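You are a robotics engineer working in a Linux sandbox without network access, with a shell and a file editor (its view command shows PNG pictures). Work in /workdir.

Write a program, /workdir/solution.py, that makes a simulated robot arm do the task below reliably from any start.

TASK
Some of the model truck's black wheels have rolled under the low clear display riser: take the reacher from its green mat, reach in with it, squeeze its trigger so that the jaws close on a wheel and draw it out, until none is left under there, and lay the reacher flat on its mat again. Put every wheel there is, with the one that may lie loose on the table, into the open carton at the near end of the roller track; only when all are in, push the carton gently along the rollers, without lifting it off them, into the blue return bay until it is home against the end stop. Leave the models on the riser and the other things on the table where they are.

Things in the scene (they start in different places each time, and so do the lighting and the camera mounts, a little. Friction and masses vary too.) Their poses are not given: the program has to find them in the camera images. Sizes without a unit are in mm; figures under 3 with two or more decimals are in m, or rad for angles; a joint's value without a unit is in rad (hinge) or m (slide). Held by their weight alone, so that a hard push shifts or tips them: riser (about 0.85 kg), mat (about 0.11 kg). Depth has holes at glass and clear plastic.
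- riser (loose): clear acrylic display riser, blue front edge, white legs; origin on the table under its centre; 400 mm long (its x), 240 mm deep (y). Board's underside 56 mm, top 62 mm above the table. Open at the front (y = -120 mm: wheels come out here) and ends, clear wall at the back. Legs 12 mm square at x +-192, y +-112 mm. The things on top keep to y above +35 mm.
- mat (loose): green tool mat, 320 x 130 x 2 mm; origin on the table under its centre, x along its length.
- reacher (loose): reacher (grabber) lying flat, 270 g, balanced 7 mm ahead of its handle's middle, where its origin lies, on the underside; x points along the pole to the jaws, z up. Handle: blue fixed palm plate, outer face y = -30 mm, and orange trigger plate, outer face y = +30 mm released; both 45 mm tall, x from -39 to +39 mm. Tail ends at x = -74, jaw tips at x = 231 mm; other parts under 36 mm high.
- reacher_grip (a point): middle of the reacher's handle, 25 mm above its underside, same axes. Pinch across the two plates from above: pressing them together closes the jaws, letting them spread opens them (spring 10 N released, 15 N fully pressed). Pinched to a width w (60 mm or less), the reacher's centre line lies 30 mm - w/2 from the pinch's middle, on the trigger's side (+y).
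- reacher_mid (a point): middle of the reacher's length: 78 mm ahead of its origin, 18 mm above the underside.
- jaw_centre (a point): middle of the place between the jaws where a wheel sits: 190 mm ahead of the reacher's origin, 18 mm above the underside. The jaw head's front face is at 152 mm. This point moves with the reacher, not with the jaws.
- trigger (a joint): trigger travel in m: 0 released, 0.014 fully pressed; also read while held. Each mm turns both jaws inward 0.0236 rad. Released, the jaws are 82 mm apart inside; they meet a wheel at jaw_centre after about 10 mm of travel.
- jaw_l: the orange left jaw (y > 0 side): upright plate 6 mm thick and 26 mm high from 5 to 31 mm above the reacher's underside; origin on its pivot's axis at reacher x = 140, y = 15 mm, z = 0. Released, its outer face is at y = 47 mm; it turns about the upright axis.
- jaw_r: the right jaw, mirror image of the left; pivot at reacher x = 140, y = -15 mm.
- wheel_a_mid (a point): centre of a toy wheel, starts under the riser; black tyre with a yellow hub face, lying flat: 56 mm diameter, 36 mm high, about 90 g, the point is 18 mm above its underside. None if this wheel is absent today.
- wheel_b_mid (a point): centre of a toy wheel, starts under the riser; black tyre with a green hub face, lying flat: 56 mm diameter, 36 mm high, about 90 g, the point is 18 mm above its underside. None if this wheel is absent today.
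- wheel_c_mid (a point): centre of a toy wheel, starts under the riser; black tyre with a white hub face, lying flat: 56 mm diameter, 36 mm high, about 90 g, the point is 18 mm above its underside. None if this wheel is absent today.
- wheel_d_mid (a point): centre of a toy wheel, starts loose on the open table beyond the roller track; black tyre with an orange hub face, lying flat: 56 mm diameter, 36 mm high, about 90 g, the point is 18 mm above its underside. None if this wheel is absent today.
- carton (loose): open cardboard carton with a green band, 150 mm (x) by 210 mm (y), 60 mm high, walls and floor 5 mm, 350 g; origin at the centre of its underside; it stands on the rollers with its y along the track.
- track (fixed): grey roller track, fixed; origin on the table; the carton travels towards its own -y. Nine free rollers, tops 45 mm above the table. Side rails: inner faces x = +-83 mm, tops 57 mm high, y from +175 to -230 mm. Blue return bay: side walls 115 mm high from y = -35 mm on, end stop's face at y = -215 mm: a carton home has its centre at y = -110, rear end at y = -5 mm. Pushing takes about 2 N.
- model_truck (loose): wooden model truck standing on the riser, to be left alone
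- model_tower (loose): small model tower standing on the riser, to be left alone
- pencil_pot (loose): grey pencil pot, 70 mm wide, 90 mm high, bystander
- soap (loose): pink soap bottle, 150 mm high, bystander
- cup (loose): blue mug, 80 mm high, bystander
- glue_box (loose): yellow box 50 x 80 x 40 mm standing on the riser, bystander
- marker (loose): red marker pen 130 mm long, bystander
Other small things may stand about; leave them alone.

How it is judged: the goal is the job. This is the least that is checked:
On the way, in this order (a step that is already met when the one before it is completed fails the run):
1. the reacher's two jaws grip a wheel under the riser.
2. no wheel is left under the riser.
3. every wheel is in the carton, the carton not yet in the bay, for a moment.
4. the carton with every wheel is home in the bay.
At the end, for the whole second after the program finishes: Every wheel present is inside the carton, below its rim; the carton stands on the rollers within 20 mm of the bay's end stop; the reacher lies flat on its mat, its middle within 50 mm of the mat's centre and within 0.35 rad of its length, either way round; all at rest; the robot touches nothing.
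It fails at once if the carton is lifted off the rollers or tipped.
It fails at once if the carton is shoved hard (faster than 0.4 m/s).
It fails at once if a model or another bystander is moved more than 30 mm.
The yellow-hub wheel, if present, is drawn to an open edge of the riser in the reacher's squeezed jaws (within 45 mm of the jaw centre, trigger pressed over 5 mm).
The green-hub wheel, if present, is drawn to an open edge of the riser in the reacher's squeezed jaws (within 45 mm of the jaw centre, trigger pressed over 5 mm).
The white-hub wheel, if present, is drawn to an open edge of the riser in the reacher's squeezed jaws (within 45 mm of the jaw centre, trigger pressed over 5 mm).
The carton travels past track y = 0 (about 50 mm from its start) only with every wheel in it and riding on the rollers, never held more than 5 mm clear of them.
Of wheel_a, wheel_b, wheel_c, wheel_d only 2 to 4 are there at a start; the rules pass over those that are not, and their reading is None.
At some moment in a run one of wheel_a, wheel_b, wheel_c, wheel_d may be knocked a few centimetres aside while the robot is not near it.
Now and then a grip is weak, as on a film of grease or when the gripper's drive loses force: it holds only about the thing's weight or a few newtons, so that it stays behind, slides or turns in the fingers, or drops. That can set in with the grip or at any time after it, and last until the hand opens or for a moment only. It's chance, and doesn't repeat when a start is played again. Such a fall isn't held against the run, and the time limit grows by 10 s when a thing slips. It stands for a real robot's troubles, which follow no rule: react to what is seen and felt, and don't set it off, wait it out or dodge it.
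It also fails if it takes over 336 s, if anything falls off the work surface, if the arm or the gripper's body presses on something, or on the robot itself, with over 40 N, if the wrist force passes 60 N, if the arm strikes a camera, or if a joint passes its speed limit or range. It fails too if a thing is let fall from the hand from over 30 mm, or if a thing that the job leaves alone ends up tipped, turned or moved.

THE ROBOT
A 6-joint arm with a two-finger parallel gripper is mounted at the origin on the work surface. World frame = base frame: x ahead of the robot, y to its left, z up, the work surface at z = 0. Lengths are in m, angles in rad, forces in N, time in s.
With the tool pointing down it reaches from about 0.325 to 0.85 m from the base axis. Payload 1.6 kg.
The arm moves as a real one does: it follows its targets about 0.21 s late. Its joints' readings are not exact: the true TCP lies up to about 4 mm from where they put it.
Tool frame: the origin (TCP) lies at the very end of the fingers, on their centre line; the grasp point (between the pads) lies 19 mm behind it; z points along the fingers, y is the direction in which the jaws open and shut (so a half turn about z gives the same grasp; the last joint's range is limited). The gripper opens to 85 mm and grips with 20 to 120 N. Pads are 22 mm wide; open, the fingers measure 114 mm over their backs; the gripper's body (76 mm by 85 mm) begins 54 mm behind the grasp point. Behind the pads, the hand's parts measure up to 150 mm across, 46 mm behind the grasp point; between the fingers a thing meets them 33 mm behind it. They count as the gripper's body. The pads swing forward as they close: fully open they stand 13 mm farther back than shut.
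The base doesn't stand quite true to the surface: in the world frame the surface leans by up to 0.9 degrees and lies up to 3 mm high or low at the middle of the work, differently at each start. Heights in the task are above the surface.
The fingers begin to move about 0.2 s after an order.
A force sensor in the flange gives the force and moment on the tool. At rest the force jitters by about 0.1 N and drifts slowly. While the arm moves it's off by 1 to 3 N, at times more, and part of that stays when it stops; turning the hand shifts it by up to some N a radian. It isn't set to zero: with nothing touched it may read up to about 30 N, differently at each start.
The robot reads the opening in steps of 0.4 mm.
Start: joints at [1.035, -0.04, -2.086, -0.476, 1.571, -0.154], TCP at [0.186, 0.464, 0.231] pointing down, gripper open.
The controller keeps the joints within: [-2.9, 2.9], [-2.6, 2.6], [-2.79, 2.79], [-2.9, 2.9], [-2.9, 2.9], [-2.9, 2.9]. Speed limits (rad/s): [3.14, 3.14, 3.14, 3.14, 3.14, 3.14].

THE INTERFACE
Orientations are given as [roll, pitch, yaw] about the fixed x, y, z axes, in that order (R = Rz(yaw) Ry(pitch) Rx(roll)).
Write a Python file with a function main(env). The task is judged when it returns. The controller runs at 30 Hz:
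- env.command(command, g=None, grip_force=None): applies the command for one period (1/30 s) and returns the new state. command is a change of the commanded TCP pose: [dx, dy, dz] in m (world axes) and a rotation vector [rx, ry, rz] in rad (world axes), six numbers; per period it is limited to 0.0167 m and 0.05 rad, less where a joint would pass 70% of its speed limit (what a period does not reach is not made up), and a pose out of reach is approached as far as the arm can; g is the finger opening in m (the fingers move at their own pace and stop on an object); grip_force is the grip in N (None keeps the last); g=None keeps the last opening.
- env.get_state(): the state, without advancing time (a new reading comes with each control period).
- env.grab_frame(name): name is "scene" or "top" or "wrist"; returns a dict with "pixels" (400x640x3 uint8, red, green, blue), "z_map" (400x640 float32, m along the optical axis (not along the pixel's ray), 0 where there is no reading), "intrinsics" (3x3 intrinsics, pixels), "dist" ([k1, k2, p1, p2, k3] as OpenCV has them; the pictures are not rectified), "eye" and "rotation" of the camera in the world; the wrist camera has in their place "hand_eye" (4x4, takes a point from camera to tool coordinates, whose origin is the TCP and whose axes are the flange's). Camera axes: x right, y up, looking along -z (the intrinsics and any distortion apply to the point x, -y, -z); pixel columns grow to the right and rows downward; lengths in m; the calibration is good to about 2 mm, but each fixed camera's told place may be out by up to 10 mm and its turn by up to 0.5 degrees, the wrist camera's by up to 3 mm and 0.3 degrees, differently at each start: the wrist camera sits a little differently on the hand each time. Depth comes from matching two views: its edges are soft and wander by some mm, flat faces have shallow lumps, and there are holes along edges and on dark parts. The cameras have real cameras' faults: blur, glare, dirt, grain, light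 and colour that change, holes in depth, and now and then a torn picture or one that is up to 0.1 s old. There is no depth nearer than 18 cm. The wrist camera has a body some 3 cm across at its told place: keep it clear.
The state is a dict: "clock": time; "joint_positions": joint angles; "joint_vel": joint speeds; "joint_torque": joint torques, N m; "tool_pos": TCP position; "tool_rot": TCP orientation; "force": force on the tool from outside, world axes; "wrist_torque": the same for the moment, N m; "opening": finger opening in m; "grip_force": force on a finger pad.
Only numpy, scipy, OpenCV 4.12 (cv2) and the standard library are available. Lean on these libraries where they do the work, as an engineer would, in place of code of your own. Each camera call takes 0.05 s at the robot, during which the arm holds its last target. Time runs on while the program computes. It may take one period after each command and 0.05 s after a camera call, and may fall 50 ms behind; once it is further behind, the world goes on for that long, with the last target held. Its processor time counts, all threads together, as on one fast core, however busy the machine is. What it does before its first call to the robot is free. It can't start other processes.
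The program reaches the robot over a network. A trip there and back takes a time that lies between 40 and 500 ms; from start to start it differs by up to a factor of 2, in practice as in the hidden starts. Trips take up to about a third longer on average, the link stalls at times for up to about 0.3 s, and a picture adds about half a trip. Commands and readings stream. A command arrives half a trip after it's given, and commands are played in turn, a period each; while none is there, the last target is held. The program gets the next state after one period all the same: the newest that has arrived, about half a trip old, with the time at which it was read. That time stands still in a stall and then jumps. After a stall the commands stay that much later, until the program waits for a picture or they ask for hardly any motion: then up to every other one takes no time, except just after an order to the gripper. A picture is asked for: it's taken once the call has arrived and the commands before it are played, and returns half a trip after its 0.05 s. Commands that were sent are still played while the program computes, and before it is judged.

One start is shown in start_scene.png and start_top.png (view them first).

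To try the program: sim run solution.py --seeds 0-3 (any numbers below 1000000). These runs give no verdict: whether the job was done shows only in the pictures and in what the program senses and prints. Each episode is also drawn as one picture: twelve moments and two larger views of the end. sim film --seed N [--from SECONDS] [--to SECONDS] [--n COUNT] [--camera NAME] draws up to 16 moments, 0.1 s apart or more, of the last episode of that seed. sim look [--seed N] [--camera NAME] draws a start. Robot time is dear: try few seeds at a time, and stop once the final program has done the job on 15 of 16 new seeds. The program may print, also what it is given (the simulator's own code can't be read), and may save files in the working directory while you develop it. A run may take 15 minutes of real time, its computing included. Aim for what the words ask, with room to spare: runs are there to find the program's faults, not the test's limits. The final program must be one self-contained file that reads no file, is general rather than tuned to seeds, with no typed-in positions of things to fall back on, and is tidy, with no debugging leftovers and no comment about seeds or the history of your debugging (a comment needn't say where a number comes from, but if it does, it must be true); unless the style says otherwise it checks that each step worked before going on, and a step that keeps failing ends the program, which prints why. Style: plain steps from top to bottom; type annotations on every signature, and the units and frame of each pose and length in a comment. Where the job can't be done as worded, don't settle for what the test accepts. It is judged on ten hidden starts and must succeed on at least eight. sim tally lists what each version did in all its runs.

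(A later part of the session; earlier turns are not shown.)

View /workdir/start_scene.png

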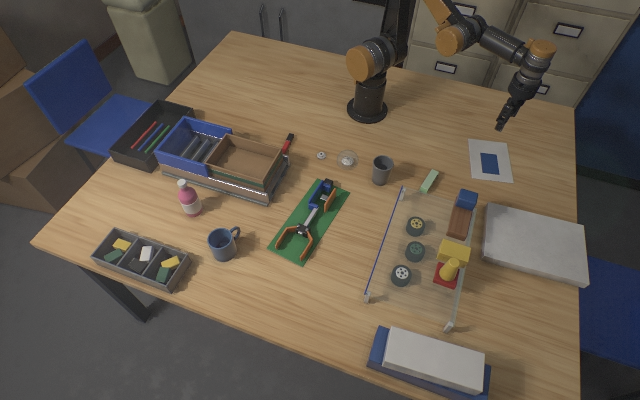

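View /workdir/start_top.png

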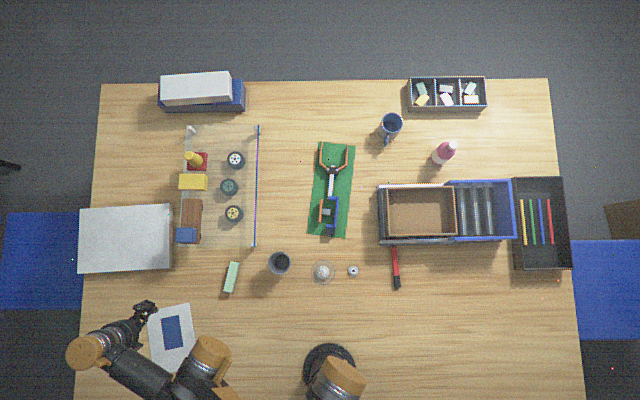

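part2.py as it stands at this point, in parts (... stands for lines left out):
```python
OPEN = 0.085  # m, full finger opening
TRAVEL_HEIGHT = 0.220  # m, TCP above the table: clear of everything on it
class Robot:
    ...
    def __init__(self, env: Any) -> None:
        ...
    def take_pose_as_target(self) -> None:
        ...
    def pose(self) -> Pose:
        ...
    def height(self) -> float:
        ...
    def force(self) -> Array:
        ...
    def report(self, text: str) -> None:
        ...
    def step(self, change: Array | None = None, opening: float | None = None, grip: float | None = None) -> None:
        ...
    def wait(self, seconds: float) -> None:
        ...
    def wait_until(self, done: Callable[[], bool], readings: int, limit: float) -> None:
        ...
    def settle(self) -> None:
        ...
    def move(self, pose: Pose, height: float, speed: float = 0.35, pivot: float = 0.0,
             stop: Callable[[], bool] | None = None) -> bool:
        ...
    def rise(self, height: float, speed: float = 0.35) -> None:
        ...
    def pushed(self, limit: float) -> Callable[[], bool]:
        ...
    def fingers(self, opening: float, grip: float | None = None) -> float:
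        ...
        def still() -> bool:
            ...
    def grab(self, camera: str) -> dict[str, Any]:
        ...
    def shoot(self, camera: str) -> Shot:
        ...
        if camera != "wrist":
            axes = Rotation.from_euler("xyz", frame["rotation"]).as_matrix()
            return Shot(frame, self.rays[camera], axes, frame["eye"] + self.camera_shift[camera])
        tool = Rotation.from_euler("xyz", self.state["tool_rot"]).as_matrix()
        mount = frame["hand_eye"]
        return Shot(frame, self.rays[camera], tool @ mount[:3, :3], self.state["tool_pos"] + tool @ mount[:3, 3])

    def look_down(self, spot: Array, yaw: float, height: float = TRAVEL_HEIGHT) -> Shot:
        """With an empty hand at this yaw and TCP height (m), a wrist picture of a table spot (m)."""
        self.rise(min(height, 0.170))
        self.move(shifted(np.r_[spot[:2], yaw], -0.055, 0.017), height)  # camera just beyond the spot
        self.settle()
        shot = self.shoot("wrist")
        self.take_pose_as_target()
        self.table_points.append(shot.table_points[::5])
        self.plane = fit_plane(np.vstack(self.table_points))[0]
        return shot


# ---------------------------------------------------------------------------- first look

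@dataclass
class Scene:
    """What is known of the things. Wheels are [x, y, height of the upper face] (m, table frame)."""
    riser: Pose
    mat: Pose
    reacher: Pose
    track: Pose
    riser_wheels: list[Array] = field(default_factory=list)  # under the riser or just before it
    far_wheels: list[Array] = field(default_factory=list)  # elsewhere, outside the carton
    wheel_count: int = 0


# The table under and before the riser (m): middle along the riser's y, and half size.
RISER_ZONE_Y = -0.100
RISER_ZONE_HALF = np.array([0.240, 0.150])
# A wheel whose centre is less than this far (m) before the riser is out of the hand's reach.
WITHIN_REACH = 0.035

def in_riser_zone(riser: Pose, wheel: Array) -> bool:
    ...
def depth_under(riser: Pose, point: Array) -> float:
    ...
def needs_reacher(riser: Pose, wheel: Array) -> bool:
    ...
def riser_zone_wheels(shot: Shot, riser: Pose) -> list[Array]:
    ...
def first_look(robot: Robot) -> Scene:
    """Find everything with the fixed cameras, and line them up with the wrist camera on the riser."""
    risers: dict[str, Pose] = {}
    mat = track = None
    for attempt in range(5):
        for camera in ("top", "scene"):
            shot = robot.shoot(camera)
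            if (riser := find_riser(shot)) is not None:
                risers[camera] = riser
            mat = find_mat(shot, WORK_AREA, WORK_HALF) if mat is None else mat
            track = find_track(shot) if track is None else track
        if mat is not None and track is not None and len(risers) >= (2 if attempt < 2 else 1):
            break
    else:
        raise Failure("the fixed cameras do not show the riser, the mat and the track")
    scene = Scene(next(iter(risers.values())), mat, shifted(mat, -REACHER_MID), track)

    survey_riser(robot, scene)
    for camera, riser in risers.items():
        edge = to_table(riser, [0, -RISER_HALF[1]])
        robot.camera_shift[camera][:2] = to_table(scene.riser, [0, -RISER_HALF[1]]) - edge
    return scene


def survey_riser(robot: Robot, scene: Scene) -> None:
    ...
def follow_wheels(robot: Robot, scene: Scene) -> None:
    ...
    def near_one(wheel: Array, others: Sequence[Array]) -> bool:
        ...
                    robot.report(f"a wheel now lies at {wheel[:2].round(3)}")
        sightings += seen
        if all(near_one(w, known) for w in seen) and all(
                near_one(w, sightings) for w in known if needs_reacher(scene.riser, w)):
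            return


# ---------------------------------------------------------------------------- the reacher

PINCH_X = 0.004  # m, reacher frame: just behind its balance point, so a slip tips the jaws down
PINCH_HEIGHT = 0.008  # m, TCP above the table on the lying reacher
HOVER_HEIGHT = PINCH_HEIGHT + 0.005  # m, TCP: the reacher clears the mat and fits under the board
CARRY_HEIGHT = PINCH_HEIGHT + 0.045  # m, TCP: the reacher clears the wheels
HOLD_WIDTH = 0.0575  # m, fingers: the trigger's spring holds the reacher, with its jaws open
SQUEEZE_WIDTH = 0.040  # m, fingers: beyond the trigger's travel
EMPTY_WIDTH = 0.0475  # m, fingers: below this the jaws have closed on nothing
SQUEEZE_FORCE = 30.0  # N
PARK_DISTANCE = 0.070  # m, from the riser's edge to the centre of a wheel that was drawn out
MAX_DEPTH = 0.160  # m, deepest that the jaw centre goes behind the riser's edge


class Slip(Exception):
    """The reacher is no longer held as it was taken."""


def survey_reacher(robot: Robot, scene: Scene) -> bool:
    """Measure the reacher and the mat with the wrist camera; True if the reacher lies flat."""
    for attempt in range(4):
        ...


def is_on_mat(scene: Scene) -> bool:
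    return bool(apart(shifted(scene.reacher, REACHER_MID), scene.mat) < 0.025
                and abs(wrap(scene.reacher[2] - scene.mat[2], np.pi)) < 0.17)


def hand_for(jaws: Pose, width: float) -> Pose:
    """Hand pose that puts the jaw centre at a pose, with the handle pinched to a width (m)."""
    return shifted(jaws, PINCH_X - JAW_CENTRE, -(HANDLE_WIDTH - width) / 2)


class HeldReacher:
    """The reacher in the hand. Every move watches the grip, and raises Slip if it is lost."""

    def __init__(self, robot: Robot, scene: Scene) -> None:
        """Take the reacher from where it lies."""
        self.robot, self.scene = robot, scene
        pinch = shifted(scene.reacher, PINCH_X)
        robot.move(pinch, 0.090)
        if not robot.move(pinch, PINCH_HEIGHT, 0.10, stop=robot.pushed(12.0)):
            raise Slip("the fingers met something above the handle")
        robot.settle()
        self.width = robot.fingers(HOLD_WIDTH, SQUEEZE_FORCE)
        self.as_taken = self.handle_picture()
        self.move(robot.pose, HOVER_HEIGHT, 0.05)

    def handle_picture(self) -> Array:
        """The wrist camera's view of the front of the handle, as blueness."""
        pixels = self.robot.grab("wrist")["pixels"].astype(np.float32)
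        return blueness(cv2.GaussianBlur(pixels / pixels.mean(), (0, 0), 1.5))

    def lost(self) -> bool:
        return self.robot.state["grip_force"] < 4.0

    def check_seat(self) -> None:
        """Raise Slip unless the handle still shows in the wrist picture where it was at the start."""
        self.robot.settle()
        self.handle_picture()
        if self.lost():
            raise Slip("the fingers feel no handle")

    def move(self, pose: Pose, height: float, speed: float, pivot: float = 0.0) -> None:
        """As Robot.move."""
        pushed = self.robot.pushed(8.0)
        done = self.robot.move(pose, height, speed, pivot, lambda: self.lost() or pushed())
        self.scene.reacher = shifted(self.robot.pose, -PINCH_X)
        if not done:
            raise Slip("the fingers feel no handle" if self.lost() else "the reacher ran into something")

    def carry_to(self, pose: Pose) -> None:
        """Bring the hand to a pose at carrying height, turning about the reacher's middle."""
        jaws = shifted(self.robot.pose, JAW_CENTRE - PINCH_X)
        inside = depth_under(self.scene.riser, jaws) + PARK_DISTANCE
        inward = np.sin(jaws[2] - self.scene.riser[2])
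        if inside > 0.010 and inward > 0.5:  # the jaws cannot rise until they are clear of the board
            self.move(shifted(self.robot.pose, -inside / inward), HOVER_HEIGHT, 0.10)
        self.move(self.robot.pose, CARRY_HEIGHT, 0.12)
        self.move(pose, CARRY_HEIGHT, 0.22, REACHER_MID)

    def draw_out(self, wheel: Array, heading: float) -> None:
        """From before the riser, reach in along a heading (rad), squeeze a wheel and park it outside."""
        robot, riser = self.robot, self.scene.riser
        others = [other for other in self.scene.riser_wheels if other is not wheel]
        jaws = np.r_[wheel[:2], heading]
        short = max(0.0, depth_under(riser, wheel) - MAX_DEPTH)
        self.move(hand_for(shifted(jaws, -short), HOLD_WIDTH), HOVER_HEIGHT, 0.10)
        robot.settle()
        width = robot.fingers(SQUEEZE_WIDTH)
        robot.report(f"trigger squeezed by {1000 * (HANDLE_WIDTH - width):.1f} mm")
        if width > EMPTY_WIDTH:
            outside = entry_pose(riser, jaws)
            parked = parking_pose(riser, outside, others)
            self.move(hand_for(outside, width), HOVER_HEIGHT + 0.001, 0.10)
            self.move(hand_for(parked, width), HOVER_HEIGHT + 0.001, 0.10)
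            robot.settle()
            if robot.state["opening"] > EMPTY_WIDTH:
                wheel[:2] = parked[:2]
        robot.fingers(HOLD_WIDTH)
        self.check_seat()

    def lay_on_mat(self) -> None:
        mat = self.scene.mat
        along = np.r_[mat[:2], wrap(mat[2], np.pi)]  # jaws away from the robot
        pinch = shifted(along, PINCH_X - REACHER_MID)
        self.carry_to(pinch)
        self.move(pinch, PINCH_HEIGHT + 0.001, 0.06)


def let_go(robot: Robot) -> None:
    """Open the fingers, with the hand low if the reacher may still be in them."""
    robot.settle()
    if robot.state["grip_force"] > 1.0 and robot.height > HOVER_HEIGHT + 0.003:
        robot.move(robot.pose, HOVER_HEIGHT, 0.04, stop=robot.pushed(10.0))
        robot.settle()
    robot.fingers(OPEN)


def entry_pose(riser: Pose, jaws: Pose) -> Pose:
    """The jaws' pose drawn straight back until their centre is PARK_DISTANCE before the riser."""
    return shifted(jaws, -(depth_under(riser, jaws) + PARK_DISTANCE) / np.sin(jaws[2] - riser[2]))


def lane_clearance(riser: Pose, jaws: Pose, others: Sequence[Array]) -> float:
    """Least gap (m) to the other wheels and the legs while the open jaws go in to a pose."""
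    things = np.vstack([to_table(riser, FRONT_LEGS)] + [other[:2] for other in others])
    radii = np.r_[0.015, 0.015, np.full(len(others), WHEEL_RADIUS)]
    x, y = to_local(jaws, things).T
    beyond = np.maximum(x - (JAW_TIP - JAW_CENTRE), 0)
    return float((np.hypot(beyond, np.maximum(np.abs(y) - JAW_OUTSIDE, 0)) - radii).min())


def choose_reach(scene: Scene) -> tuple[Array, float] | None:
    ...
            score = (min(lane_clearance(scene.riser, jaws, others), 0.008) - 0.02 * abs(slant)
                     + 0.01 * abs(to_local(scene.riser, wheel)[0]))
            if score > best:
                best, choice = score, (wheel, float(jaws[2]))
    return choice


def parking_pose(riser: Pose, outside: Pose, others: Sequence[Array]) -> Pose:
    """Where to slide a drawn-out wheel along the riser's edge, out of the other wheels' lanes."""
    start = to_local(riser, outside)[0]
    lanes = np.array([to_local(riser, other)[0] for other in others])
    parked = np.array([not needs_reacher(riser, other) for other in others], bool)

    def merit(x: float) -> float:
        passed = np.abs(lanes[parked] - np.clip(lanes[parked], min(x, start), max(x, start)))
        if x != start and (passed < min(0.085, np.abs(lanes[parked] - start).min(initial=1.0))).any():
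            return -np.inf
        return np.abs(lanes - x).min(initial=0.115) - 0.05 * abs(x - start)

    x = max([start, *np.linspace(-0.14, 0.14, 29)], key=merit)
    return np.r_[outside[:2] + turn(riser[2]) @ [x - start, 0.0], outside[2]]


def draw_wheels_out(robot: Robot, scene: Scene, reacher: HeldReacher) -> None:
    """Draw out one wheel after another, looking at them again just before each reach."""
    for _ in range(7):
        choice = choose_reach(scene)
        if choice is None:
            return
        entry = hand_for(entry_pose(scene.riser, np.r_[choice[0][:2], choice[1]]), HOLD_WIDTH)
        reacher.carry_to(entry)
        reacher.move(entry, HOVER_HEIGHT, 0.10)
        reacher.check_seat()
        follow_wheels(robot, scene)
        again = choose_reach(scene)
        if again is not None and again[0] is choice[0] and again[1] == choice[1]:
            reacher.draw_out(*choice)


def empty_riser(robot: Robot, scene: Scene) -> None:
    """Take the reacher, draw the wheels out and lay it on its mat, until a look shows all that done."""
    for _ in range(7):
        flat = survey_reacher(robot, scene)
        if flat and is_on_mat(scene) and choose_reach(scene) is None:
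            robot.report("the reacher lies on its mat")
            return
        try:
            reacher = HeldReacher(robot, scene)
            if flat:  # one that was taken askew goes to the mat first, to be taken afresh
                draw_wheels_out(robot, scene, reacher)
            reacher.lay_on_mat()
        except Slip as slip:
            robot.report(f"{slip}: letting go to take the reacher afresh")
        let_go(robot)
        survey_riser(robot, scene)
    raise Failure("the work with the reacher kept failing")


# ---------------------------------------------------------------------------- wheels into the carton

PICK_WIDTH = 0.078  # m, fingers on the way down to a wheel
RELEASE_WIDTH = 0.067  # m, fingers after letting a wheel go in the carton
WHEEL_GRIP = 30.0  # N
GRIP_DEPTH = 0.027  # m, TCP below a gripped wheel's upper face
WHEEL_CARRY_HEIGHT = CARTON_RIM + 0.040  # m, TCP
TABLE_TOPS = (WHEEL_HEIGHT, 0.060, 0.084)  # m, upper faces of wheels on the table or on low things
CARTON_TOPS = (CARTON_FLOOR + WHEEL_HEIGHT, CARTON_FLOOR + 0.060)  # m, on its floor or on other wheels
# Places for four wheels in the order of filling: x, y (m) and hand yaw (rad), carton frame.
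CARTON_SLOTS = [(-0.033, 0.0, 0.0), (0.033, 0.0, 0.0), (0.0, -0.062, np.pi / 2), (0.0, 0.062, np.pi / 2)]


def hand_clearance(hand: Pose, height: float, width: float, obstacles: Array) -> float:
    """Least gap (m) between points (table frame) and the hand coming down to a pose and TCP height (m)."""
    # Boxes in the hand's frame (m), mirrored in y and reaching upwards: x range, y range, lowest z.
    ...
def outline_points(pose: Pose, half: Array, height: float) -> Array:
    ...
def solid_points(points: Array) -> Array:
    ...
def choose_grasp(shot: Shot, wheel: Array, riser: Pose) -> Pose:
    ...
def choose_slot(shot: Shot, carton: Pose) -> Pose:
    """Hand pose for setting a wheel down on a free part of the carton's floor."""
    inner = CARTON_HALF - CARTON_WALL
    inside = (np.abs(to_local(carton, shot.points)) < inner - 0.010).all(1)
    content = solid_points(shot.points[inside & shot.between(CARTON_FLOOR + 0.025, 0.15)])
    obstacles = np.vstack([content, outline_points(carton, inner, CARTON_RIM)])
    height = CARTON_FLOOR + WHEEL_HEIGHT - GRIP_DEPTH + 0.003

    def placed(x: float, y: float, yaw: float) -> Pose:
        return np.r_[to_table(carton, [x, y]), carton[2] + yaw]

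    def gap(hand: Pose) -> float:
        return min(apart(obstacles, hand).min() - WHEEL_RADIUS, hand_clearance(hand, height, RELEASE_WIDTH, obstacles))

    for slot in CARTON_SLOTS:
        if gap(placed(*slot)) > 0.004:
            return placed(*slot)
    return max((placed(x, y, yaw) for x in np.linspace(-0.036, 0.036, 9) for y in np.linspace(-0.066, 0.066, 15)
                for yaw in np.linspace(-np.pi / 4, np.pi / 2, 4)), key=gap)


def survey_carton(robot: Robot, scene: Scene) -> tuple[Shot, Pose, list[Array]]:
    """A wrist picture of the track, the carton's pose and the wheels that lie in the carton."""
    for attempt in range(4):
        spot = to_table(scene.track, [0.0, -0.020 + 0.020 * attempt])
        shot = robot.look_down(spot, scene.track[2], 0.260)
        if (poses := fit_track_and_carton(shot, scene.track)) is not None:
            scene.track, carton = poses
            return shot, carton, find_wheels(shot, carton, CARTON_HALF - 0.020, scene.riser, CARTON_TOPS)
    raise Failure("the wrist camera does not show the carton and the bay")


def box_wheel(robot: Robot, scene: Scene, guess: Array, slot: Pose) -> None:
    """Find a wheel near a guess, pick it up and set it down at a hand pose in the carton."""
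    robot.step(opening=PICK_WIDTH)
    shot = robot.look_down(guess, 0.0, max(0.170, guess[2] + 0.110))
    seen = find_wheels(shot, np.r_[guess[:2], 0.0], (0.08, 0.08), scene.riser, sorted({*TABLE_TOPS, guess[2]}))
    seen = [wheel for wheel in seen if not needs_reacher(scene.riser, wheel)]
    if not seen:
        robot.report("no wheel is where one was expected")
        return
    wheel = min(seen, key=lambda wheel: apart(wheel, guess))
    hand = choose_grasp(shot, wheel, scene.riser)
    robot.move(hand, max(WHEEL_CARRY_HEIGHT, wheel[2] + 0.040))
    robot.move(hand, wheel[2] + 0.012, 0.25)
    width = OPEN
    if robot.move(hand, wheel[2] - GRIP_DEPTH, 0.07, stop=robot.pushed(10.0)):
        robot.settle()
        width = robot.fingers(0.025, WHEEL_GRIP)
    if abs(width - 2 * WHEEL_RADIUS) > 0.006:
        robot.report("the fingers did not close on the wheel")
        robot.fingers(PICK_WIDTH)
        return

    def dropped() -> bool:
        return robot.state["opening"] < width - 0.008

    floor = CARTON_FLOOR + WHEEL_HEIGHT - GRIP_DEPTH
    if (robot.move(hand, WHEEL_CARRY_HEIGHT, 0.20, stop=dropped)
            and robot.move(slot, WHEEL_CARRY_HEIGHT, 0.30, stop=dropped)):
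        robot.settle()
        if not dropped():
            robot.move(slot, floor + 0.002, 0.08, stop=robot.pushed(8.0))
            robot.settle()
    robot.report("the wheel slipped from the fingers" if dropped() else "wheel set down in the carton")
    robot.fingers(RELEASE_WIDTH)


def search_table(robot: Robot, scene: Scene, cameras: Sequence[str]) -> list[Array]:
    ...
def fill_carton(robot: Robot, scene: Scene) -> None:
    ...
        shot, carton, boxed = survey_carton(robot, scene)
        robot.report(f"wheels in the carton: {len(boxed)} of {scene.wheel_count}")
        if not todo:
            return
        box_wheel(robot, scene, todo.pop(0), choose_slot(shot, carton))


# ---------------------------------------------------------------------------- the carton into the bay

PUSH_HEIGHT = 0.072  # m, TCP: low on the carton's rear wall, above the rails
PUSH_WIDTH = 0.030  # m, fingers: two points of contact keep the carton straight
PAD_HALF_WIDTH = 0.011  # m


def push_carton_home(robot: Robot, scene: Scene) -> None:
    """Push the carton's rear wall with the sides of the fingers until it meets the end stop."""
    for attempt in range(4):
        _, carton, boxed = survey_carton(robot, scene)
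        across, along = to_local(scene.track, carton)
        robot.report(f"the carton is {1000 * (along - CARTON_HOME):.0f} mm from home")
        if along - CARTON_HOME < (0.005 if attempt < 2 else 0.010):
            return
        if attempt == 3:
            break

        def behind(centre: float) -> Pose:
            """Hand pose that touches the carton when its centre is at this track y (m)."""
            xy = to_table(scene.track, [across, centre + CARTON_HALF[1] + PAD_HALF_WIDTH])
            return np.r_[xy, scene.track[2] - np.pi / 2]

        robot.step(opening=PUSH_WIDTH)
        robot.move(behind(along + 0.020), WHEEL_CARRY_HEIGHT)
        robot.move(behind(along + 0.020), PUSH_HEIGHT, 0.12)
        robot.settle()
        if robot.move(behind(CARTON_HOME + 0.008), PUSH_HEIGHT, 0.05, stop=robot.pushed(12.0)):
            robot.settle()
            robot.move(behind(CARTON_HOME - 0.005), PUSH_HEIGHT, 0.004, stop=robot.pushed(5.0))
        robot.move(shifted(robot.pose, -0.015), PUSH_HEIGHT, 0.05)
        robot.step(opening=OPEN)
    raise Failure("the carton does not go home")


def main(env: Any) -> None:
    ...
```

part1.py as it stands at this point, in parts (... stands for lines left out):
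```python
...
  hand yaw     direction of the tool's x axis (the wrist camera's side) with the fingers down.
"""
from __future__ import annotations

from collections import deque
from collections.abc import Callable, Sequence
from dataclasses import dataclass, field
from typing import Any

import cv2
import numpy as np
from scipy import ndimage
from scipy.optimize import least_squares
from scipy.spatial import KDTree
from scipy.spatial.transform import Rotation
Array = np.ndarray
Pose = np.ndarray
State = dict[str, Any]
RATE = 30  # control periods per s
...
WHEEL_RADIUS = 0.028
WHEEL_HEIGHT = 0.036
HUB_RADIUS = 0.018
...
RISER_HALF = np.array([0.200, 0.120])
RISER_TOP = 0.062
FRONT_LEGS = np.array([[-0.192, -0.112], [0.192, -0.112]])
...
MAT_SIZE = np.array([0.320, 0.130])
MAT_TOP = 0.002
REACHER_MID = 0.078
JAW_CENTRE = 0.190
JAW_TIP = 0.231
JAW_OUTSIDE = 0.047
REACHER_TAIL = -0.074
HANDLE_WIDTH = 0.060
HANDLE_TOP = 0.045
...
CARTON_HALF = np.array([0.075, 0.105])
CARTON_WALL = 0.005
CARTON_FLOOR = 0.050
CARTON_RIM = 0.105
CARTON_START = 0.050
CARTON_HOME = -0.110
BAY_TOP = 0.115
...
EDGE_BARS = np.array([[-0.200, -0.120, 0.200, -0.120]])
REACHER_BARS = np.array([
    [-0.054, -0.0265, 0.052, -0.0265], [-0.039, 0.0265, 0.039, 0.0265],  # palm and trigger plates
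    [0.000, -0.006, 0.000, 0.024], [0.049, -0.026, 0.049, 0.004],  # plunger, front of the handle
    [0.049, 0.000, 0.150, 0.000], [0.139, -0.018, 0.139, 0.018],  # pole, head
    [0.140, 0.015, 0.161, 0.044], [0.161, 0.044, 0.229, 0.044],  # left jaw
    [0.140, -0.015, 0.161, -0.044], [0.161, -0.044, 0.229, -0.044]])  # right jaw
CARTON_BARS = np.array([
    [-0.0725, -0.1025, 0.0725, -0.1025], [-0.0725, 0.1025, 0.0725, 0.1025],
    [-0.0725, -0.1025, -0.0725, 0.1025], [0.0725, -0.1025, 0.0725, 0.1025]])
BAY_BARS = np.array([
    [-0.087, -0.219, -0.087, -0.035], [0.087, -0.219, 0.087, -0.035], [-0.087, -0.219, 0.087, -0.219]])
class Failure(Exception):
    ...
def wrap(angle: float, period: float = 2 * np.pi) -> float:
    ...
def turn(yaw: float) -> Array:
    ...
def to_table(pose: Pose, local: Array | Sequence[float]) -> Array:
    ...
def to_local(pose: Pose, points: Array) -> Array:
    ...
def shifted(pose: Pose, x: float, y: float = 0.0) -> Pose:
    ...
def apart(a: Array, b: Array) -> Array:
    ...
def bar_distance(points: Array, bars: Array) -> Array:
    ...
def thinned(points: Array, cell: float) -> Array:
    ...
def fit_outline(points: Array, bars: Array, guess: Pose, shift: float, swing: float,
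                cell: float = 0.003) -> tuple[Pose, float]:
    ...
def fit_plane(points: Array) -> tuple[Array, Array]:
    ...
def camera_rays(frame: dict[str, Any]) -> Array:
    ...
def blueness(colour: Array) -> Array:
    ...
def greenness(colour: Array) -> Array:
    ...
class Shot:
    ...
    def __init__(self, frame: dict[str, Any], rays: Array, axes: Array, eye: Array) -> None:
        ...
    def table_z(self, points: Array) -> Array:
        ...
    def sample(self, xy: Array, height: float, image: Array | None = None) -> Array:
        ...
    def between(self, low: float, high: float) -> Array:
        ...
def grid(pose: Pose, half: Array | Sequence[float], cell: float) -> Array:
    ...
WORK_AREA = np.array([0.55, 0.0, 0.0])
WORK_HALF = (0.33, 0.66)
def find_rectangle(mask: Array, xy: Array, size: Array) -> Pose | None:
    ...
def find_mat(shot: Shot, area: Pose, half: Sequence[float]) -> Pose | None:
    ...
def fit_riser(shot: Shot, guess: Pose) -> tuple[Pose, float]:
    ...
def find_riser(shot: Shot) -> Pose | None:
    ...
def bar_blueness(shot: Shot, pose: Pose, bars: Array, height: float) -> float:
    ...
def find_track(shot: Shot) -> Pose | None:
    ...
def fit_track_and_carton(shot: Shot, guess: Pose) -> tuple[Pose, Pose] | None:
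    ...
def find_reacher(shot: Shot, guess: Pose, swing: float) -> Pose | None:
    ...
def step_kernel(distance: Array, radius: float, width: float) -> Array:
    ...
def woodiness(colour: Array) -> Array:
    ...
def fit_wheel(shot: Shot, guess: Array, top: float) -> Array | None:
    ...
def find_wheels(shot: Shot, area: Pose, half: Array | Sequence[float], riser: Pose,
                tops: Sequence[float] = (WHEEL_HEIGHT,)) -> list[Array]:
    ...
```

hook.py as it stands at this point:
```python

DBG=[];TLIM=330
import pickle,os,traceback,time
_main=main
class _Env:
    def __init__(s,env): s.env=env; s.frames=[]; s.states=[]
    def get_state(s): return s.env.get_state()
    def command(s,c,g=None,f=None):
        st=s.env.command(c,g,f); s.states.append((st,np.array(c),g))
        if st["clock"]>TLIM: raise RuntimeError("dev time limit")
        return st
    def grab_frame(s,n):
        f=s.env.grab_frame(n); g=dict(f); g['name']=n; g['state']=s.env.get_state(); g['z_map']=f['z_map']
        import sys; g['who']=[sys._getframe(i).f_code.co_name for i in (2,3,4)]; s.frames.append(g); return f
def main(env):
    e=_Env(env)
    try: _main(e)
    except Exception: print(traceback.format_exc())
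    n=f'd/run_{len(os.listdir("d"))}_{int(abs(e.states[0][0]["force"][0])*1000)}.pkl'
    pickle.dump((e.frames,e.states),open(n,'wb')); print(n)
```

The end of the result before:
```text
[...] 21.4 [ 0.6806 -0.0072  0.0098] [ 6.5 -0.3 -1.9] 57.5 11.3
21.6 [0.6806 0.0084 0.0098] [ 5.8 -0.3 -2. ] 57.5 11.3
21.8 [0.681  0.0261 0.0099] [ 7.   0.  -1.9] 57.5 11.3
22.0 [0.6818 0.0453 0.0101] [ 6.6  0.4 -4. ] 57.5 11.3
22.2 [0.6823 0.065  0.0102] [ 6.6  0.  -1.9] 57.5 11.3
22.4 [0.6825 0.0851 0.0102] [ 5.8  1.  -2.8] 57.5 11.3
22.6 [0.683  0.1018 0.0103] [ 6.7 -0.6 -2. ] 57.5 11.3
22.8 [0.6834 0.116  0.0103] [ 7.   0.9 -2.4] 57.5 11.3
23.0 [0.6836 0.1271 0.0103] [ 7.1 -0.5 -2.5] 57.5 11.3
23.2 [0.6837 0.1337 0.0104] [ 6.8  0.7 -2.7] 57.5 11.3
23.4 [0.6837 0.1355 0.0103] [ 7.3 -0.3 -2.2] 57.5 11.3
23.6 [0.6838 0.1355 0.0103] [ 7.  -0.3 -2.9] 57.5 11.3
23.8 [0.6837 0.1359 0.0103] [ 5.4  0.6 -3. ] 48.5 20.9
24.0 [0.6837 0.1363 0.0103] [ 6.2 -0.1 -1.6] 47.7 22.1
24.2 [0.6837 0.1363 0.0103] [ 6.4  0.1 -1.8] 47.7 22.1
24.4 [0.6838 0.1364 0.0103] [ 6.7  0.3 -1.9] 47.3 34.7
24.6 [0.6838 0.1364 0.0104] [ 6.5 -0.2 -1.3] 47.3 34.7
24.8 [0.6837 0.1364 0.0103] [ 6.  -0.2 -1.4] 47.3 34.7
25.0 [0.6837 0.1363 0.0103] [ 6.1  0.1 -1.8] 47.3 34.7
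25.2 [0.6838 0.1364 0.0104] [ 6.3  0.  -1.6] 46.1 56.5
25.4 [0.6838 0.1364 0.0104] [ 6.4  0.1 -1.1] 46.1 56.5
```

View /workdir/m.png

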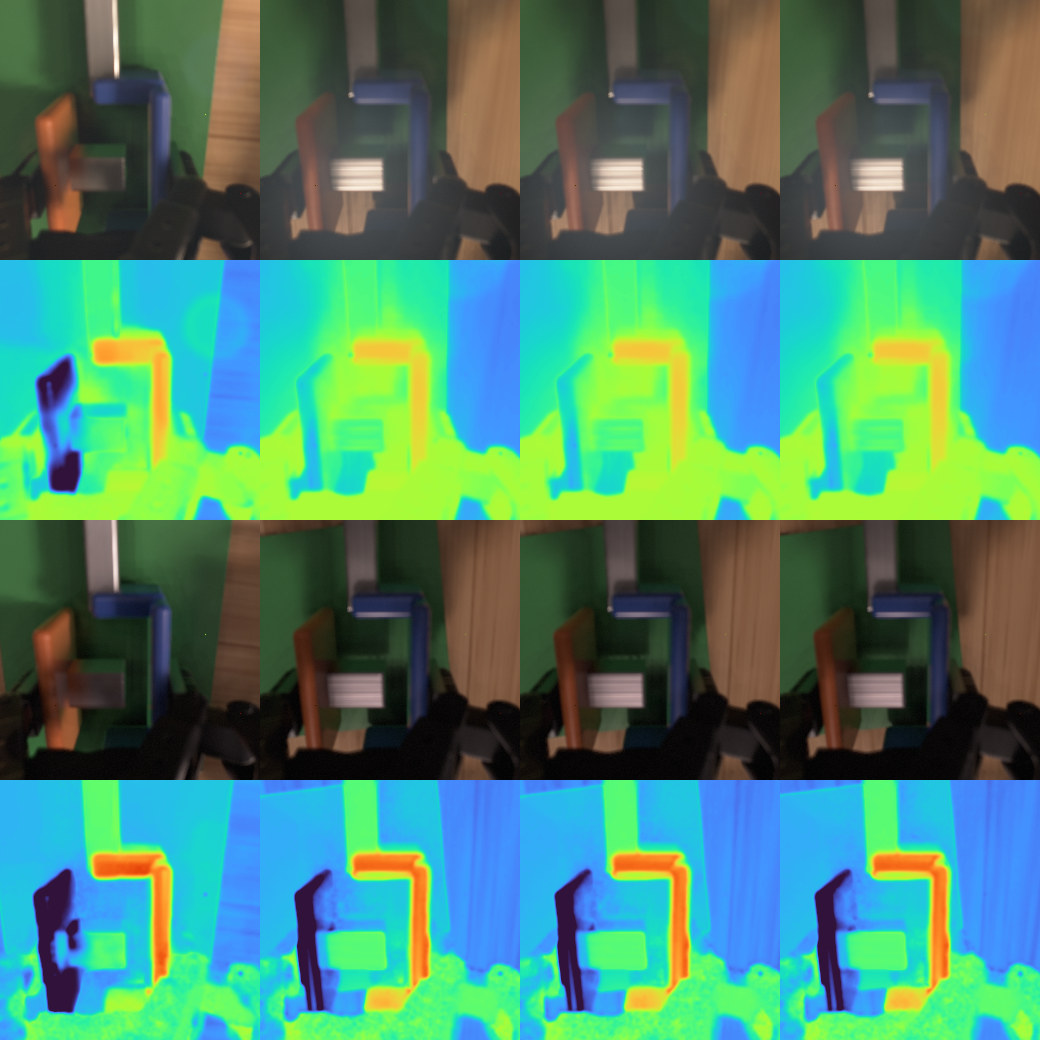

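```bash
cd /workdir; python3 - <<'E'
s=open('part2.py').read()
# robot: close-up helpers
a=s.index("    def look_down")
s=s[:a]+'''    def close_up(self, point: Sequence[float]) -> Array:
        """The wrist picture (121 x 121 pixels) round a point between the fingers (m, tool frame)."""
        frame = self.grab("wrist")
        x, y, z, _ = np.linalg.solve(frame["hand_eye"], [*point, 1.0])
        u, v, w = frame["intrinsics"] @ [x, -y, -z]
        patch = cv2.getRectSubPix(frame["pixels"], (121, 121), (u / w, v / w), patchType=cv2.CV_32F)
        return cv2.GaussianBlur(patch / max(patch.mean(), 1.0), (0, 0), 1.2)

'''+s[a:]
a=s.index("# ---------------------------------------------------------------------------- first look")
s=s[:a]+'''def picture_shift(before: Array, after: Array) -> float:
    """How far (pixels) the middle of one grey close-up has moved in another; infinite if it is gone."""
    margin = 20
    match = cv2.matchTemplate(after, before[margin:-margin, margin:-margin], cv2.TM_CCOEFF_NORMED)
    _, likeness, _, at = cv2.minMaxLoc(match)
    DBG2.append((round(likeness,2),np.subtract(at, margin).tolist()))
    return float(np.linalg.norm(np.subtract(at, margin))) if likeness > 0.55 else np.inf


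'''+s[a:]
a=s.index("# ---------------------------------------------------------------------------- the reacher"); b=s.index("class Slip")
s=s[:a]+'''# ---------------------------------------------------------------------------- the reacher

PINCH_X = 0.002  # m, reacher frame: just behind its balance point, so a slip tips the jaws down
PINCH_HEIGHT = 0.008  # m, TCP above the table on the lying reacher
HOVER_HEIGHT = PINCH_HEIGHT + 0.005  # m, TCP: the reacher clears the mat and fits under the board
CARRY_HEIGHT = PINCH_HEIGHT + 0.045  # m, TCP: the reacher clears the wheels
HOLD_WIDTH = 0.0575  # m, fingers: the trigger's spring holds the reacher, with its jaws open
SQUEEZE_WIDTH = 0.040  # m, fingers: beyond the trigger's travel
SQUEEZE_FORCE = 28.0  # N
EMPTY_WIDTH = 0.0464  # m, fingers: at that force they stop at 45.4 mm on empty jaws, over 47 mm on a wheel
PARK_DISTANCE = 0.070  # m, from the riser's edge to the jaw centre before and after a reach
HANDLE_FRONT = (0.047, 0.010, -0.030)  # m, tool frame: the blue front of the held handle


'''+s[b:]
a=s.index("def hand_for"); b=s.index("def let_go")
s=s[:a]+'''def hand_for(jaws: Pose, width: float) -> Pose:
    """Hand pose that puts the jaw centre at a pose, with the handle pinched to a width (m)."""
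    return shifted(jaws, PINCH_X - JAW_CENTRE, -(HANDLE_WIDTH - width) / 2)


class HeldReacher:
    """The reacher in the hand. Every move watches the grip, and raises Slip if it is lost."""

    def __init__(self, robot: Robot, scene: Scene) -> None:
        """Take the reacher from where it lies."""
        self.robot, self.scene = robot, scene
        pinch = shifted(scene.reacher, PINCH_X)
        robot.move(pinch, 0.090)
        robot.move(pinch, 0.060)
        if not robot.move(pinch, PINCH_HEIGHT, 0.08, stop=robot.pushed(12.0)):
            raise Slip("the fingers met something above the handle")
        robot.settle()
        robot.fingers(HOLD_WIDTH, SQUEEZE_FORCE)
        self.as_taken = self.handle_picture()
        self.move(robot.pose, HOVER_HEIGHT, 0.05, limit=30.0)  # closing has pressed it onto the mat
        self.check_seat()

    def handle_picture(self) -> Array:
        """A close-up of the handle's front that shows only its blue."""
        blue = blueness(self.robot.close_up(HANDLE_FRONT))
        return np.maximum(blue, np.percentile(blue, 70))

    def lost(self) -> bool:
        return self.robot.state["grip_force"] < 4.0

    def check_seat(self) -> None:
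        """Raise Slip unless the fingers feel the handle and it shows within about 3 mm of where it was."""
        self.robot.settle()
        if self.lost() or all(picture_shift(self.as_taken, self.handle_picture()) > 7 for _ in range(2)):
            raise Slip("the reacher has moved in the fingers")

    def move(self, pose: Pose, height: float, speed: float, pivot: float = 0.0, limit: float = 8.0) -> None:
        """As Robot.move, stopping if the force changes by over limit (N)."""
        pushed = self.robot.pushed(limit)
        done = self.robot.move(pose, height, speed, pivot, lambda: self.lost() or pushed())
        self.scene.reacher = shifted(self.robot.pose, -PINCH_X)
        if not done:
            raise Slip("the fingers feel no handle" if self.lost() else "the reacher ran into something")

    def carry_and_rest(self, pose: Pose) -> None:
        """Carry the reacher over the wheels to a hand pose, and rest it on the table, which levels it."""
        jaws = shifted(self.robot.pose, JAW_CENTRE - PINCH_X)
        inside = depth_under(self.scene.riser, jaws) + PARK_DISTANCE
        inward = np.sin(jaws[2] - self.scene.riser[2])
        if inside > 0.010 and inward > 0.5:  # the jaws cannot rise until they are clear of the board
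            self.move(shifted(self.robot.pose, -inside / inward), HOVER_HEIGHT, 0.10)
        self.move(self.robot.pose, CARRY_HEIGHT, 0.12)
        self.move(pose, CARRY_HEIGHT, 0.22, REACHER_MID)
        self.move(pose, PINCH_HEIGHT + 0.0005, 0.08, limit=30.0)

    def draw_out(self, wheel: Array, jaws: Pose) -> None:
        """From before the riser, bring the jaw centre to a pose, squeeze the wheel and park it outside."""
        robot, riser = self.robot, self.scene.riser
        self.move(hand_for(jaws, HOLD_WIDTH), HOVER_HEIGHT, 0.10)
        robot.settle()
        width = robot.fingers(SQUEEZE_WIDTH)
        if not EMPTY_WIDTH < width < HOLD_WIDTH - 0.003:
            robot.fingers(HOLD_WIDTH)
            raise Slip("the jaws did not close on the wheel")
        outside = entry_pose(riser, jaws)
        parked = parking_pose(riser, outside, [other for other in self.scene.riser_wheels if other is not wheel])
        for pose in (outside, parked):
            self.move(hand_for(pose, width), HOVER_HEIGHT + 0.001, 0.10)
        robot.settle()
        if EMPTY_WIDTH < robot.state["opening"] < HOLD_WIDTH - 0.003:
            wheel[:2] = shifted(parked, to_local(jaws, wheel)[0])[:2]
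            robot.report(f"wheel drawn out with the handle pinched to {1000 * width:.0f} mm")
        robot.fingers(HOLD_WIDTH)
        self.check_seat()

    def lay_on_mat(self) -> None:
        along = np.r_[self.scene.mat[:2], wrap(self.scene.mat[2], np.pi)]  # jaws away from the robot
        self.carry_and_rest(shifted(along, PINCH_X - REACHER_MID))


'''+s[b:]
a=s.index("def lane_clearance"); b=s.index("def parking_pose")
s=s[:a]+'''def lane_clearance(jaws: Pose, things: Array, radius: float) -> float:
    """Least gap (m) to round things of a radius (m; centres in the table frame) as the open jaws go in."""
    x, y = to_local(jaws, things.reshape(-1, things.shape[-1])).T
    beyond = np.maximum(x - (JAW_TIP - JAW_CENTRE), 0)
    return float(np.hypot(beyond, np.maximum(np.abs(y) - JAW_OUTSIDE, 0)).min(initial=1.0) - radius)


def choose_reach(scene: Scene) -> tuple[Array, Pose] | None:
    """The next wheel and the pose for the jaw centre on it; None if there is none to be reached.

    Outer wheels go first, square on and deep in the jaws. A wheel that lies close to another,
    or far in, is taken at a slant or nearer the jaws' tips.
    """
    riser, best, choice = scene.riser, -np.inf, None
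    legs = to_table(riser, FRONT_LEGS)
    for wheel in scene.riser_wheels:
        if not needs_reacher(riser, wheel):
            continue
        others = np.array([other for other in scene.riser_wheels if other is not wheel]).reshape(-1, 3)
        parked = others[np.array([not needs_reacher(riser, other) for other in others], bool)]
        for slant, short, aside in product(np.linspace(-0.5, 0.5, 11), (0.0, 0.010, 0.019, 0.026), (0.0, -0.004, 0.004)):
            jaws = shifted(np.r_[wheel[:2], riser[2] + np.pi / 2 + slant], -short, aside)
            hand_gap = -depth_under(riser, hand_for(jaws, HOLD_WIDTH)) - 0.018 - 0.060 * abs(np.sin(slant))
            start_x = to_local(riser, hand_for(entry_pose(riser, jaws), HOLD_WIDTH))[0]
            if (hand_gap < 0.006 or abs(start_x) > 0.17 or lane_clearance(jaws, legs, 0.009) < 0.005
                    or lane_clearance(jaws, parked, WHEEL_RADIUS) < 0.002):
                continue
            score = (min(lane_clearance(jaws, others, WHEEL_RADIUS), 0.005) + 0.3 * min(hand_gap, 0.042)
                     - 0.015 * abs(slant) - 0.15 * short - 0.5 * abs(aside) + 0.01 * abs(to_local(riser, wheel)[0]))
            if score > best:
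                best, choice = score, (wheel, jaws)
    return choice


'''+s[b:]
a=s.index("def draw_wheels_out"); b=s.index("def empty_riser")
s=s[:a]+'''def draw_wheels_out(robot: Robot, scene: Scene, reacher: HeldReacher) -> None:
    """Draw out one wheel after another, looking at them again just before each reach."""
    for _ in range(6):
        choice = choose_reach(scene)
        if choice is None:
            return
        entry = hand_for(entry_pose(scene.riser, choice[1]), HOLD_WIDTH)
        reacher.carry_and_rest(entry)
        reacher.move(entry, HOVER_HEIGHT, 0.05, limit=30.0)
        reacher.check_seat()
        follow_wheels(robot, scene)
        again = choose_reach(scene)
        if again is not None and apart(hand_for(entry_pose(scene.riser, again[1]), HOLD_WIDTH), entry) < 0.002:
            reacher.draw_out(*again)


'''+s[b:]
s=s.replace("WHEEL_GRIP = 30.0","WHEEL_GRIP = 25.0")
a=s.index("def box_wheel"); b=s.index("# ---------------------------------------------------------------------------- the carton into")
s=s[:a]+'''def count_boxed(shot: Shot, carton: Pose, boxed: Sequence[Array]) -> int:
    """Wheels in the carton: those that lie flat, and by the room they take any that lean or stand."""
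    inside = (np.abs(to_local(carton, shot.points)) < CARTON_HALF - CARTON_WALL - 0.010).all(1)
    content = solid_points(shot.points[inside & shot.between(CARTON_FLOOR + 0.015, 0.15)])
    for wheel in boxed:
        content = content[apart(content, wheel) > WHEEL_RADIUS + 0.007]
    area = len(thinned(content[:, :2], 0.006)) * 0.006 ** 2
    DBG2.append(('area',round(area / (np.pi * WHEEL_RADIUS ** 2),2)))
    return len(boxed) + int(area / (np.pi * WHEEL_RADIUS ** 2) + 0.55)


def pick_wheel(robot: Robot, scene: Scene, guess: Array) -> bool:
    """Find a wheel near a guess and close the fingers on it; False if that did not come off."""
    robot.step(opening=PICK_WIDTH)
    shot = robot.look_down(guess, 0.0, max(0.170, guess[2] + 0.110))
    seen = find_wheels(shot, np.r_[guess[:2], 0.0], (0.09, 0.09), scene.riser, sorted({*TABLE_TOPS, guess[2]}))
    seen = [wheel for wheel in seen if not needs_reacher(scene.riser, wheel)
            and (guess[2] > CARTON_RIM - 0.005 or not in_carton(scene, wheel))]
    if not seen:
        robot.report("no wheel is where one was expected")
        return False
    wheel = min(seen, key=lambda wheel: apart(wheel, guess))
    hand = choose_grasp(shot, wheel, scene.riser)
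    robot.move(hand, max(WHEEL_CARRY_HEIGHT, wheel[2] + 0.040))
    robot.move(hand, wheel[2] + 0.012, 0.25)
    if robot.move(hand, wheel[2] - GRIP_DEPTH, 0.07, stop=robot.pushed(10.0)):
        robot.settle()
        if abs(robot.fingers(0.025, WHEEL_GRIP) - 2 * WHEEL_RADIUS) < 0.006:
            return True
    robot.report("the fingers did not close on the wheel")
    robot.fingers(PICK_WIDTH)
    return False


def box_wheel(robot: Robot, slot: Pose) -> bool:
    """Carry the gripped wheel to a hand pose in the carton and set it down; False if it fell on the way."""
    width = robot.state["opening"]

    def dropped() -> bool:
        return robot.state["opening"] < min(width - 0.008, 0.033)

    def hub_picture() -> Array:
        return np.log(robot.close_up(HELD_HUB).mean(-1) + 0.3)

    as_taken = hub_picture()
    if (robot.move(robot.pose, max(WHEEL_CARRY_HEIGHT, robot.height + 0.04), 0.20, stop=dropped)
            and robot.move(slot, WHEEL_CARRY_HEIGHT, 0.30, stop=dropped)):
        robot.settle()
        # A wheel that has slid hangs lower, by about 1 mm a pixel, and must not be pressed onto the floor.
        slid = min(0.001 * picture_shift(as_taken, hub_picture()), 0.018)
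        robot.move(slot, SET_DOWN_HEIGHT + slid, 0.08, stop=robot.pushed(8.0))
    robot.settle()
    held = not dropped()
    robot.report("wheel set down in the carton" if held else "the wheel slipped from the fingers")
    if held:
        robot.fingers(RELEASE_WIDTH)
    return held


def search_table(robot: Robot, scene: Scene) -> list[Array]:
    """The wheels that the fixed cameras show outside the carton and the riser's zone."""
    wheels: list[Array] = []
    for camera in ("top", "scene"):
        for wheel in find_wheels(robot.shoot(camera), WORK_AREA, WORK_HALF, scene.riser):
            if not in_riser_zone(scene.riser, wheel) and all(apart(wheel, other) > 0.04 for other in wheels):
                wheels.append(wheel)
    return wheels


def fill_carton(robot: Robot, scene: Scene) -> None:
    """Put the wheels that the hand can reach into the carton, counting them there after each."""
    todo = [wheel for wheel in scene.riser_wheels if not needs_reacher(scene.riser, wheel)] + scene.far_wheels
    for _ in range(10):
        shot, boxed = survey_carton(robot, scene)
        if not todo:  # any that stick out above the rim, or that fell beside the carton
            todo = [wheel for wheel in boxed if wheel[2] > CARTON_RIM - 0.002]
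            if scene.boxed_count < scene.wheel_count:
                todo += [wheel for wheel in find_wheels(shot, scene.track, (0.17, 0.32), scene.riser, TABLE_TOPS)
                         if not in_carton(scene, wheel)]
        if not todo:
            return
        slot = choose_slot(shot, scene.carton)
        if pick_wheel(robot, scene, todo.pop(0)) and not box_wheel(robot, slot):
            return  # the next round's search finds where it fell
    raise Failure("wheels keep missing the carton")


'''+s[b:]
a=s.index("def survey_carton"); b=s.index("def count_boxed")
s=s[:a]+'''def in_carton(scene: Scene, wheel: Array) -> bool:
    return bool((np.abs(to_local(scene.carton, wheel)) < CARTON_HALF).all())


def survey_carton(robot: Robot, scene: Scene) -> tuple[Shot, list[Array]]:
    """Measure the track and the carton; returns the wrist picture and the wheels flat in the carton."""
    for aside in (0.0, 0.02, -0.02, 0.04):
        middle = to_local(scene.track, scene.carton)[1] / 2 - 0.030 + aside
        shot = robot.look_down(to_table(scene.track, [0.0, middle]), scene.track[2], 0.260)
        if (poses := fit_track_and_carton(shot, scene.track)) is not None:
            scene.track, scene.carton = poses
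            boxed = find_wheels(shot, scene.carton, CARTON_HALF - 0.020, scene.riser, CARTON_TOPS)
            scene.boxed_count = count_boxed(shot, scene.carton, boxed)
            robot.report(f"wheels in the carton: {scene.boxed_count} of {scene.wheel_count}")
            return shot, boxed
    raise Failure("the wrist camera does not show the carton and the bay")


'''+s[b:]
s=s.replace("    track: Pose\n    riser_wheels","    track: Pose\n    carton: Pose\n    riser_wheels").replace("    wheel_count: int = 0\n","    wheel_count: int = 0\n    boxed_count: int = 0\n")
s=s.replace("shifted(mat, -REACHER_MID), track)","shifted(mat, -REACHER_MID), track,\n                  shifted(track, 0, CARTON_START))")
s=s.replace("WHEEL_CARRY_HEIGHT = CARTON_RIM + 0.040  # m, TCP\n","WHEEL_CARRY_HEIGHT = CARTON_RIM + 0.040  # m, TCP\nSET_DOWN_HEIGHT = CARTON_FLOOR + WHEEL_HEIGHT - GRIP_DEPTH + 0.003  # m, TCP\nHELD_HUB = (0.0, 0.0, -GRIP_DEPTH)  # m, tool frame: the hub face of a gripped wheel\n")
s=s.replace("    height = CARTON_FLOOR + WHEEL_HEIGHT - GRIP_DEPTH + 0.003\n","").replace("""        return min(apart(obstacles, hand).min() - WHEEL_RADIUS, hand_clearance(hand, height, RELEASE_WIDTH, obstacles))""","""        return min(apart(obstacles, hand).min() - WHEEL_RADIUS,
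                   hand_clearance(hand, SET_DOWN_HEIGHT, RELEASE_WIDTH, obstacles))""")
a=s.index("def push_carton_home")
s=s[:a]+'''def push_carton(robot: Robot, scene: Scene) -> None:
    """Push the carton's rear wall with the sides of the fingers until the end stop is felt."""
    across, along = to_local(scene.track, scene.carton)

    def behind(centre: float) -> Pose:
        """Hand pose that touches the carton when its centre is at this track y (m)."""
        xy = to_table(scene.track, [across, centre + CARTON_HALF[1] + PAD_HALF_WIDTH])
        return np.r_[xy, scene.track[2] - np.pi / 2]

    robot.step(opening=PUSH_WIDTH)
    robot.move(behind(along + 0.020), WHEEL_CARRY_HEIGHT)
    robot.move(behind(along + 0.020), PUSH_HEIGHT, 0.12)
    robot.settle()
    if robot.move(behind(CARTON_HOME + 0.008), PUSH_HEIGHT, 0.05, stop=robot.pushed(12.0)):
        robot.settle()
        creep = 0.001 / (0.35 + 1.3 * robot.trip)  # m/s: 1 mm in the time that it takes to react
        robot.move(behind(CARTON_HOME - 0.007), PUSH_HEIGHT, creep, stop=robot.pushed(4.5))
    robot.move(shifted(robot.pose, -0.015), PUSH_HEIGHT, 0.03)


def push_carton_home(robot: Robot, scene: Scene) -> None:
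    """With every wheel counted in the carton, push it until a look shows it against the end stop."""
    for _ in range(3):
        survey_carton(robot, scene)
        if scene.boxed_count >= scene.wheel_count:
            break
    else:
        raise Failure("a wheel is neither in the carton nor to be seen on the table")
    for allowed in (0.004, 0.006, 0.010):  # m
        push_carton(robot, scene)
        survey_carton(robot, scene)
        gap = to_local(scene.track, scene.carton)[1] - CARTON_HOME
        robot.report(f"the carton is {1000 * gap:.0f} mm from the end stop")
        if gap < allowed:
            return
    raise Failure("the carton does not go home")


# ---------------------------------------------------------------------------- the job

def do_job(robot: Robot) -> None:
    scene = first_look(robot)
    scene.far_wheels = search_table(robot, scene)
    scene.wheel_count = len(scene.riser_wheels) + len(scene.far_wheels)

    # One round does the work and the next confirms it; further rounds pick up what has slipped.
    for _ in range(7):
        empty_riser(robot, scene)
        if not scene.riser_wheels and not scene.far_wheels and scene.boxed_count >= scene.wheel_count:
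            break
        fill_carton(robot, scene)
        survey_riser(robot, scene)
        scene.far_wheels = search_table(robot, scene)
    else:
        raise Failure("not every wheel could be found and put into the carton")

    push_carton_home(robot, scene)


def main(env: Any) -> None:
    robot = Robot(env)
    try:
        do_job(robot)
        robot.report("done")
    except Failure as failure:
        robot.report(f"stopped: {failure}")
'''
open('part2.py','w').write(s)
s=open('part1.py').read().replace("from typing","from itertools import product\nfrom typing")
open('part1.py','w').write(s)
s=open('hook.py').read()
s=s.replace("DBG=[];","DBG=[];DBG2=[];W=[0,0];")
s=s.replace("st=s.env.command(c,g,f);","t=time.time(); st=s.env.command(c,g,f); W[0]+=time.time()-t;").replace("f=s.env.grab_frame(n);","t=time.time(); f=s.env.grab_frame(n); W[1]+=time.time()-t;")
s=s.replace("    n=f'd/run","    print('wall',W,len(e.frames),DBG2)\n    n=f'd/run")
open('hook.py','w').write(s)
E
cat part1.py part2.py hook.py | sed 's/TLIM=330/TLIM=230/' > dev.py; time sim run dev.py --seeds 1-2
```

```text
seed 1: stopped at 187.37 s: the program stopped with an error, or used up its computing time (187.37 s, 4.21 s of it while the program computed)
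  peaks (forces smoothed over 0.04 s; joint_speed as a share of its limit): {'wrist_N': 10.59, 'joint_speed': 0.56}
  printed:
    Traceback (most recent call last):
      File "/workdir/dev.py", line 1152, in main
        pickle.dump((e.frames,e.states),open(n,'wb')); print(n)
        ~~~~~~~~~~~^^^^^^^^^^^^^^^^^^^^^^^^^^^^^^^^^^
    OSError: [Errno 27] File too large
    [  3.2 s] wheels under the riser: 3, before it: 0
    [ 24.2 s] wheel drawn out with the handle pinched to 47 mm
    [ 37.4 s] wheel drawn out with the handle pinched to 47 mm
    [ 48.6 s] wheel drawn out with the handle pinched to 54 mm
    [ 58.6 s] wheels under the riser: 1, before it: 2
    [ 74.9 s] wheel drawn out with the handle pinched to 47 mm
    [ 84.8 s] wheels under the riser: 0, before it: 3
    [ 87.0 s] the reacher lies on its mat
    [ 89.6 s] wheels in the carton: 0 of 4
    [103.2 s] wheel set down in the carton
    [106.3 s] wheels in the carton: 1 of 4
    [120.1 s] wheel set down in the carton
    [123.3 s] wheels in the carton: 2 of 4
    [138.0 s] wheel set down in the carton
    [142.2 s] wheels in the carton: 3 of 4
    [153.6 s] wheel set down in the carton
    [157.7 s] wheels in the carton: 4 of 4
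    [161.1 s] wheels under the riser: 0, before it: 0
    [164.2 s] the reacher lies on its mat
    [166.7 s] wheels in the carton: 4 of 4
    [187.3 s] wheels in the carton: 4 of 4
    [187.3 s] the carton is 1 mm from the end stop
    [187.3 s] done
    wall [587.9870238304138, 79.20512008666992] 49 [(1.0, [0, 0]), (0.99, [0, 1]), (0.99, [-1, 1]), (0.99, [0, 1]), (0.99, [0, 1]), (0.99, [0, 1]), (0.99, [0, 1]), (1.0, [0, 0]), (0.99, [0, 0]), (0.99, [0, 0]), ('area', 0.0), (0.84, [-1, 0]), ('area', 0.0), (0.76, [0, 0]), ('area', 0.0), (0.89, [0, 0]), ('area', 0.0), (0.35, [0, 2]), ('area', 0.0), ('area', 0.0), ('area', 0.0)]
seed 2: ran (96.5 s, 3.32 s of it while the program computed)
  peaks (forces smoothed over 0.04 s; joint_speed as a share of its limit): {'wrist_N': 7.42, 'joint_speed': 0.48}
  printed:
    [  3.3 s] wheels under the riser: 1, before it: 0
    [ 23.3 s] wheel drawn out with the handle pinched to 49 mm
    [ 32.6 s] wheels under the riser: 0, before it: 1
    [ 34.9 s] the reacher lies on its mat
    [ 37.7 s] wheels in the carton: 0 of 2
    [ 51.8 s] wheel set down in the carton
    [ 54.8 s] wheels in the carton: 1 of 2
    [ 65.6 s] wheel set down in the carton
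    [ 68.7 s] wheels in the carton: 2 of 2
    [ 72.0 s] wheels under the riser: 0, before it: 0
    [ 75.0 s] the reacher lies on its mat
    [ 77.9 s] wheels in the carton: 2 of 2
    [ 94.9 s] wheels in the carton: 2 of 2
    [ 94.9 s] the carton is 2 mm from the end stop
    [ 94.9 s] done
    wall [309.37146496772766, 47.58099031448364] 28 [(1.0, [0, 0]), (0.98, [0, 1]), (0.97, [0, 0]), ('area', 0.0), (0.81, [0, 0]), ('area', 0.0), (0.62, [0, 0]), ('area', 0.0), ('area', 0.0), ('area', 0.0)]
    d/run_5_368.pkl
seed 1 drawn, picture: /workdir/pics/film_8_1.png
seed 2 drawn, picture: /workdir/pics/film_8_2.png
2 run

real	11m38.245s
user	0m0.061s
sys	0m0.034s
```

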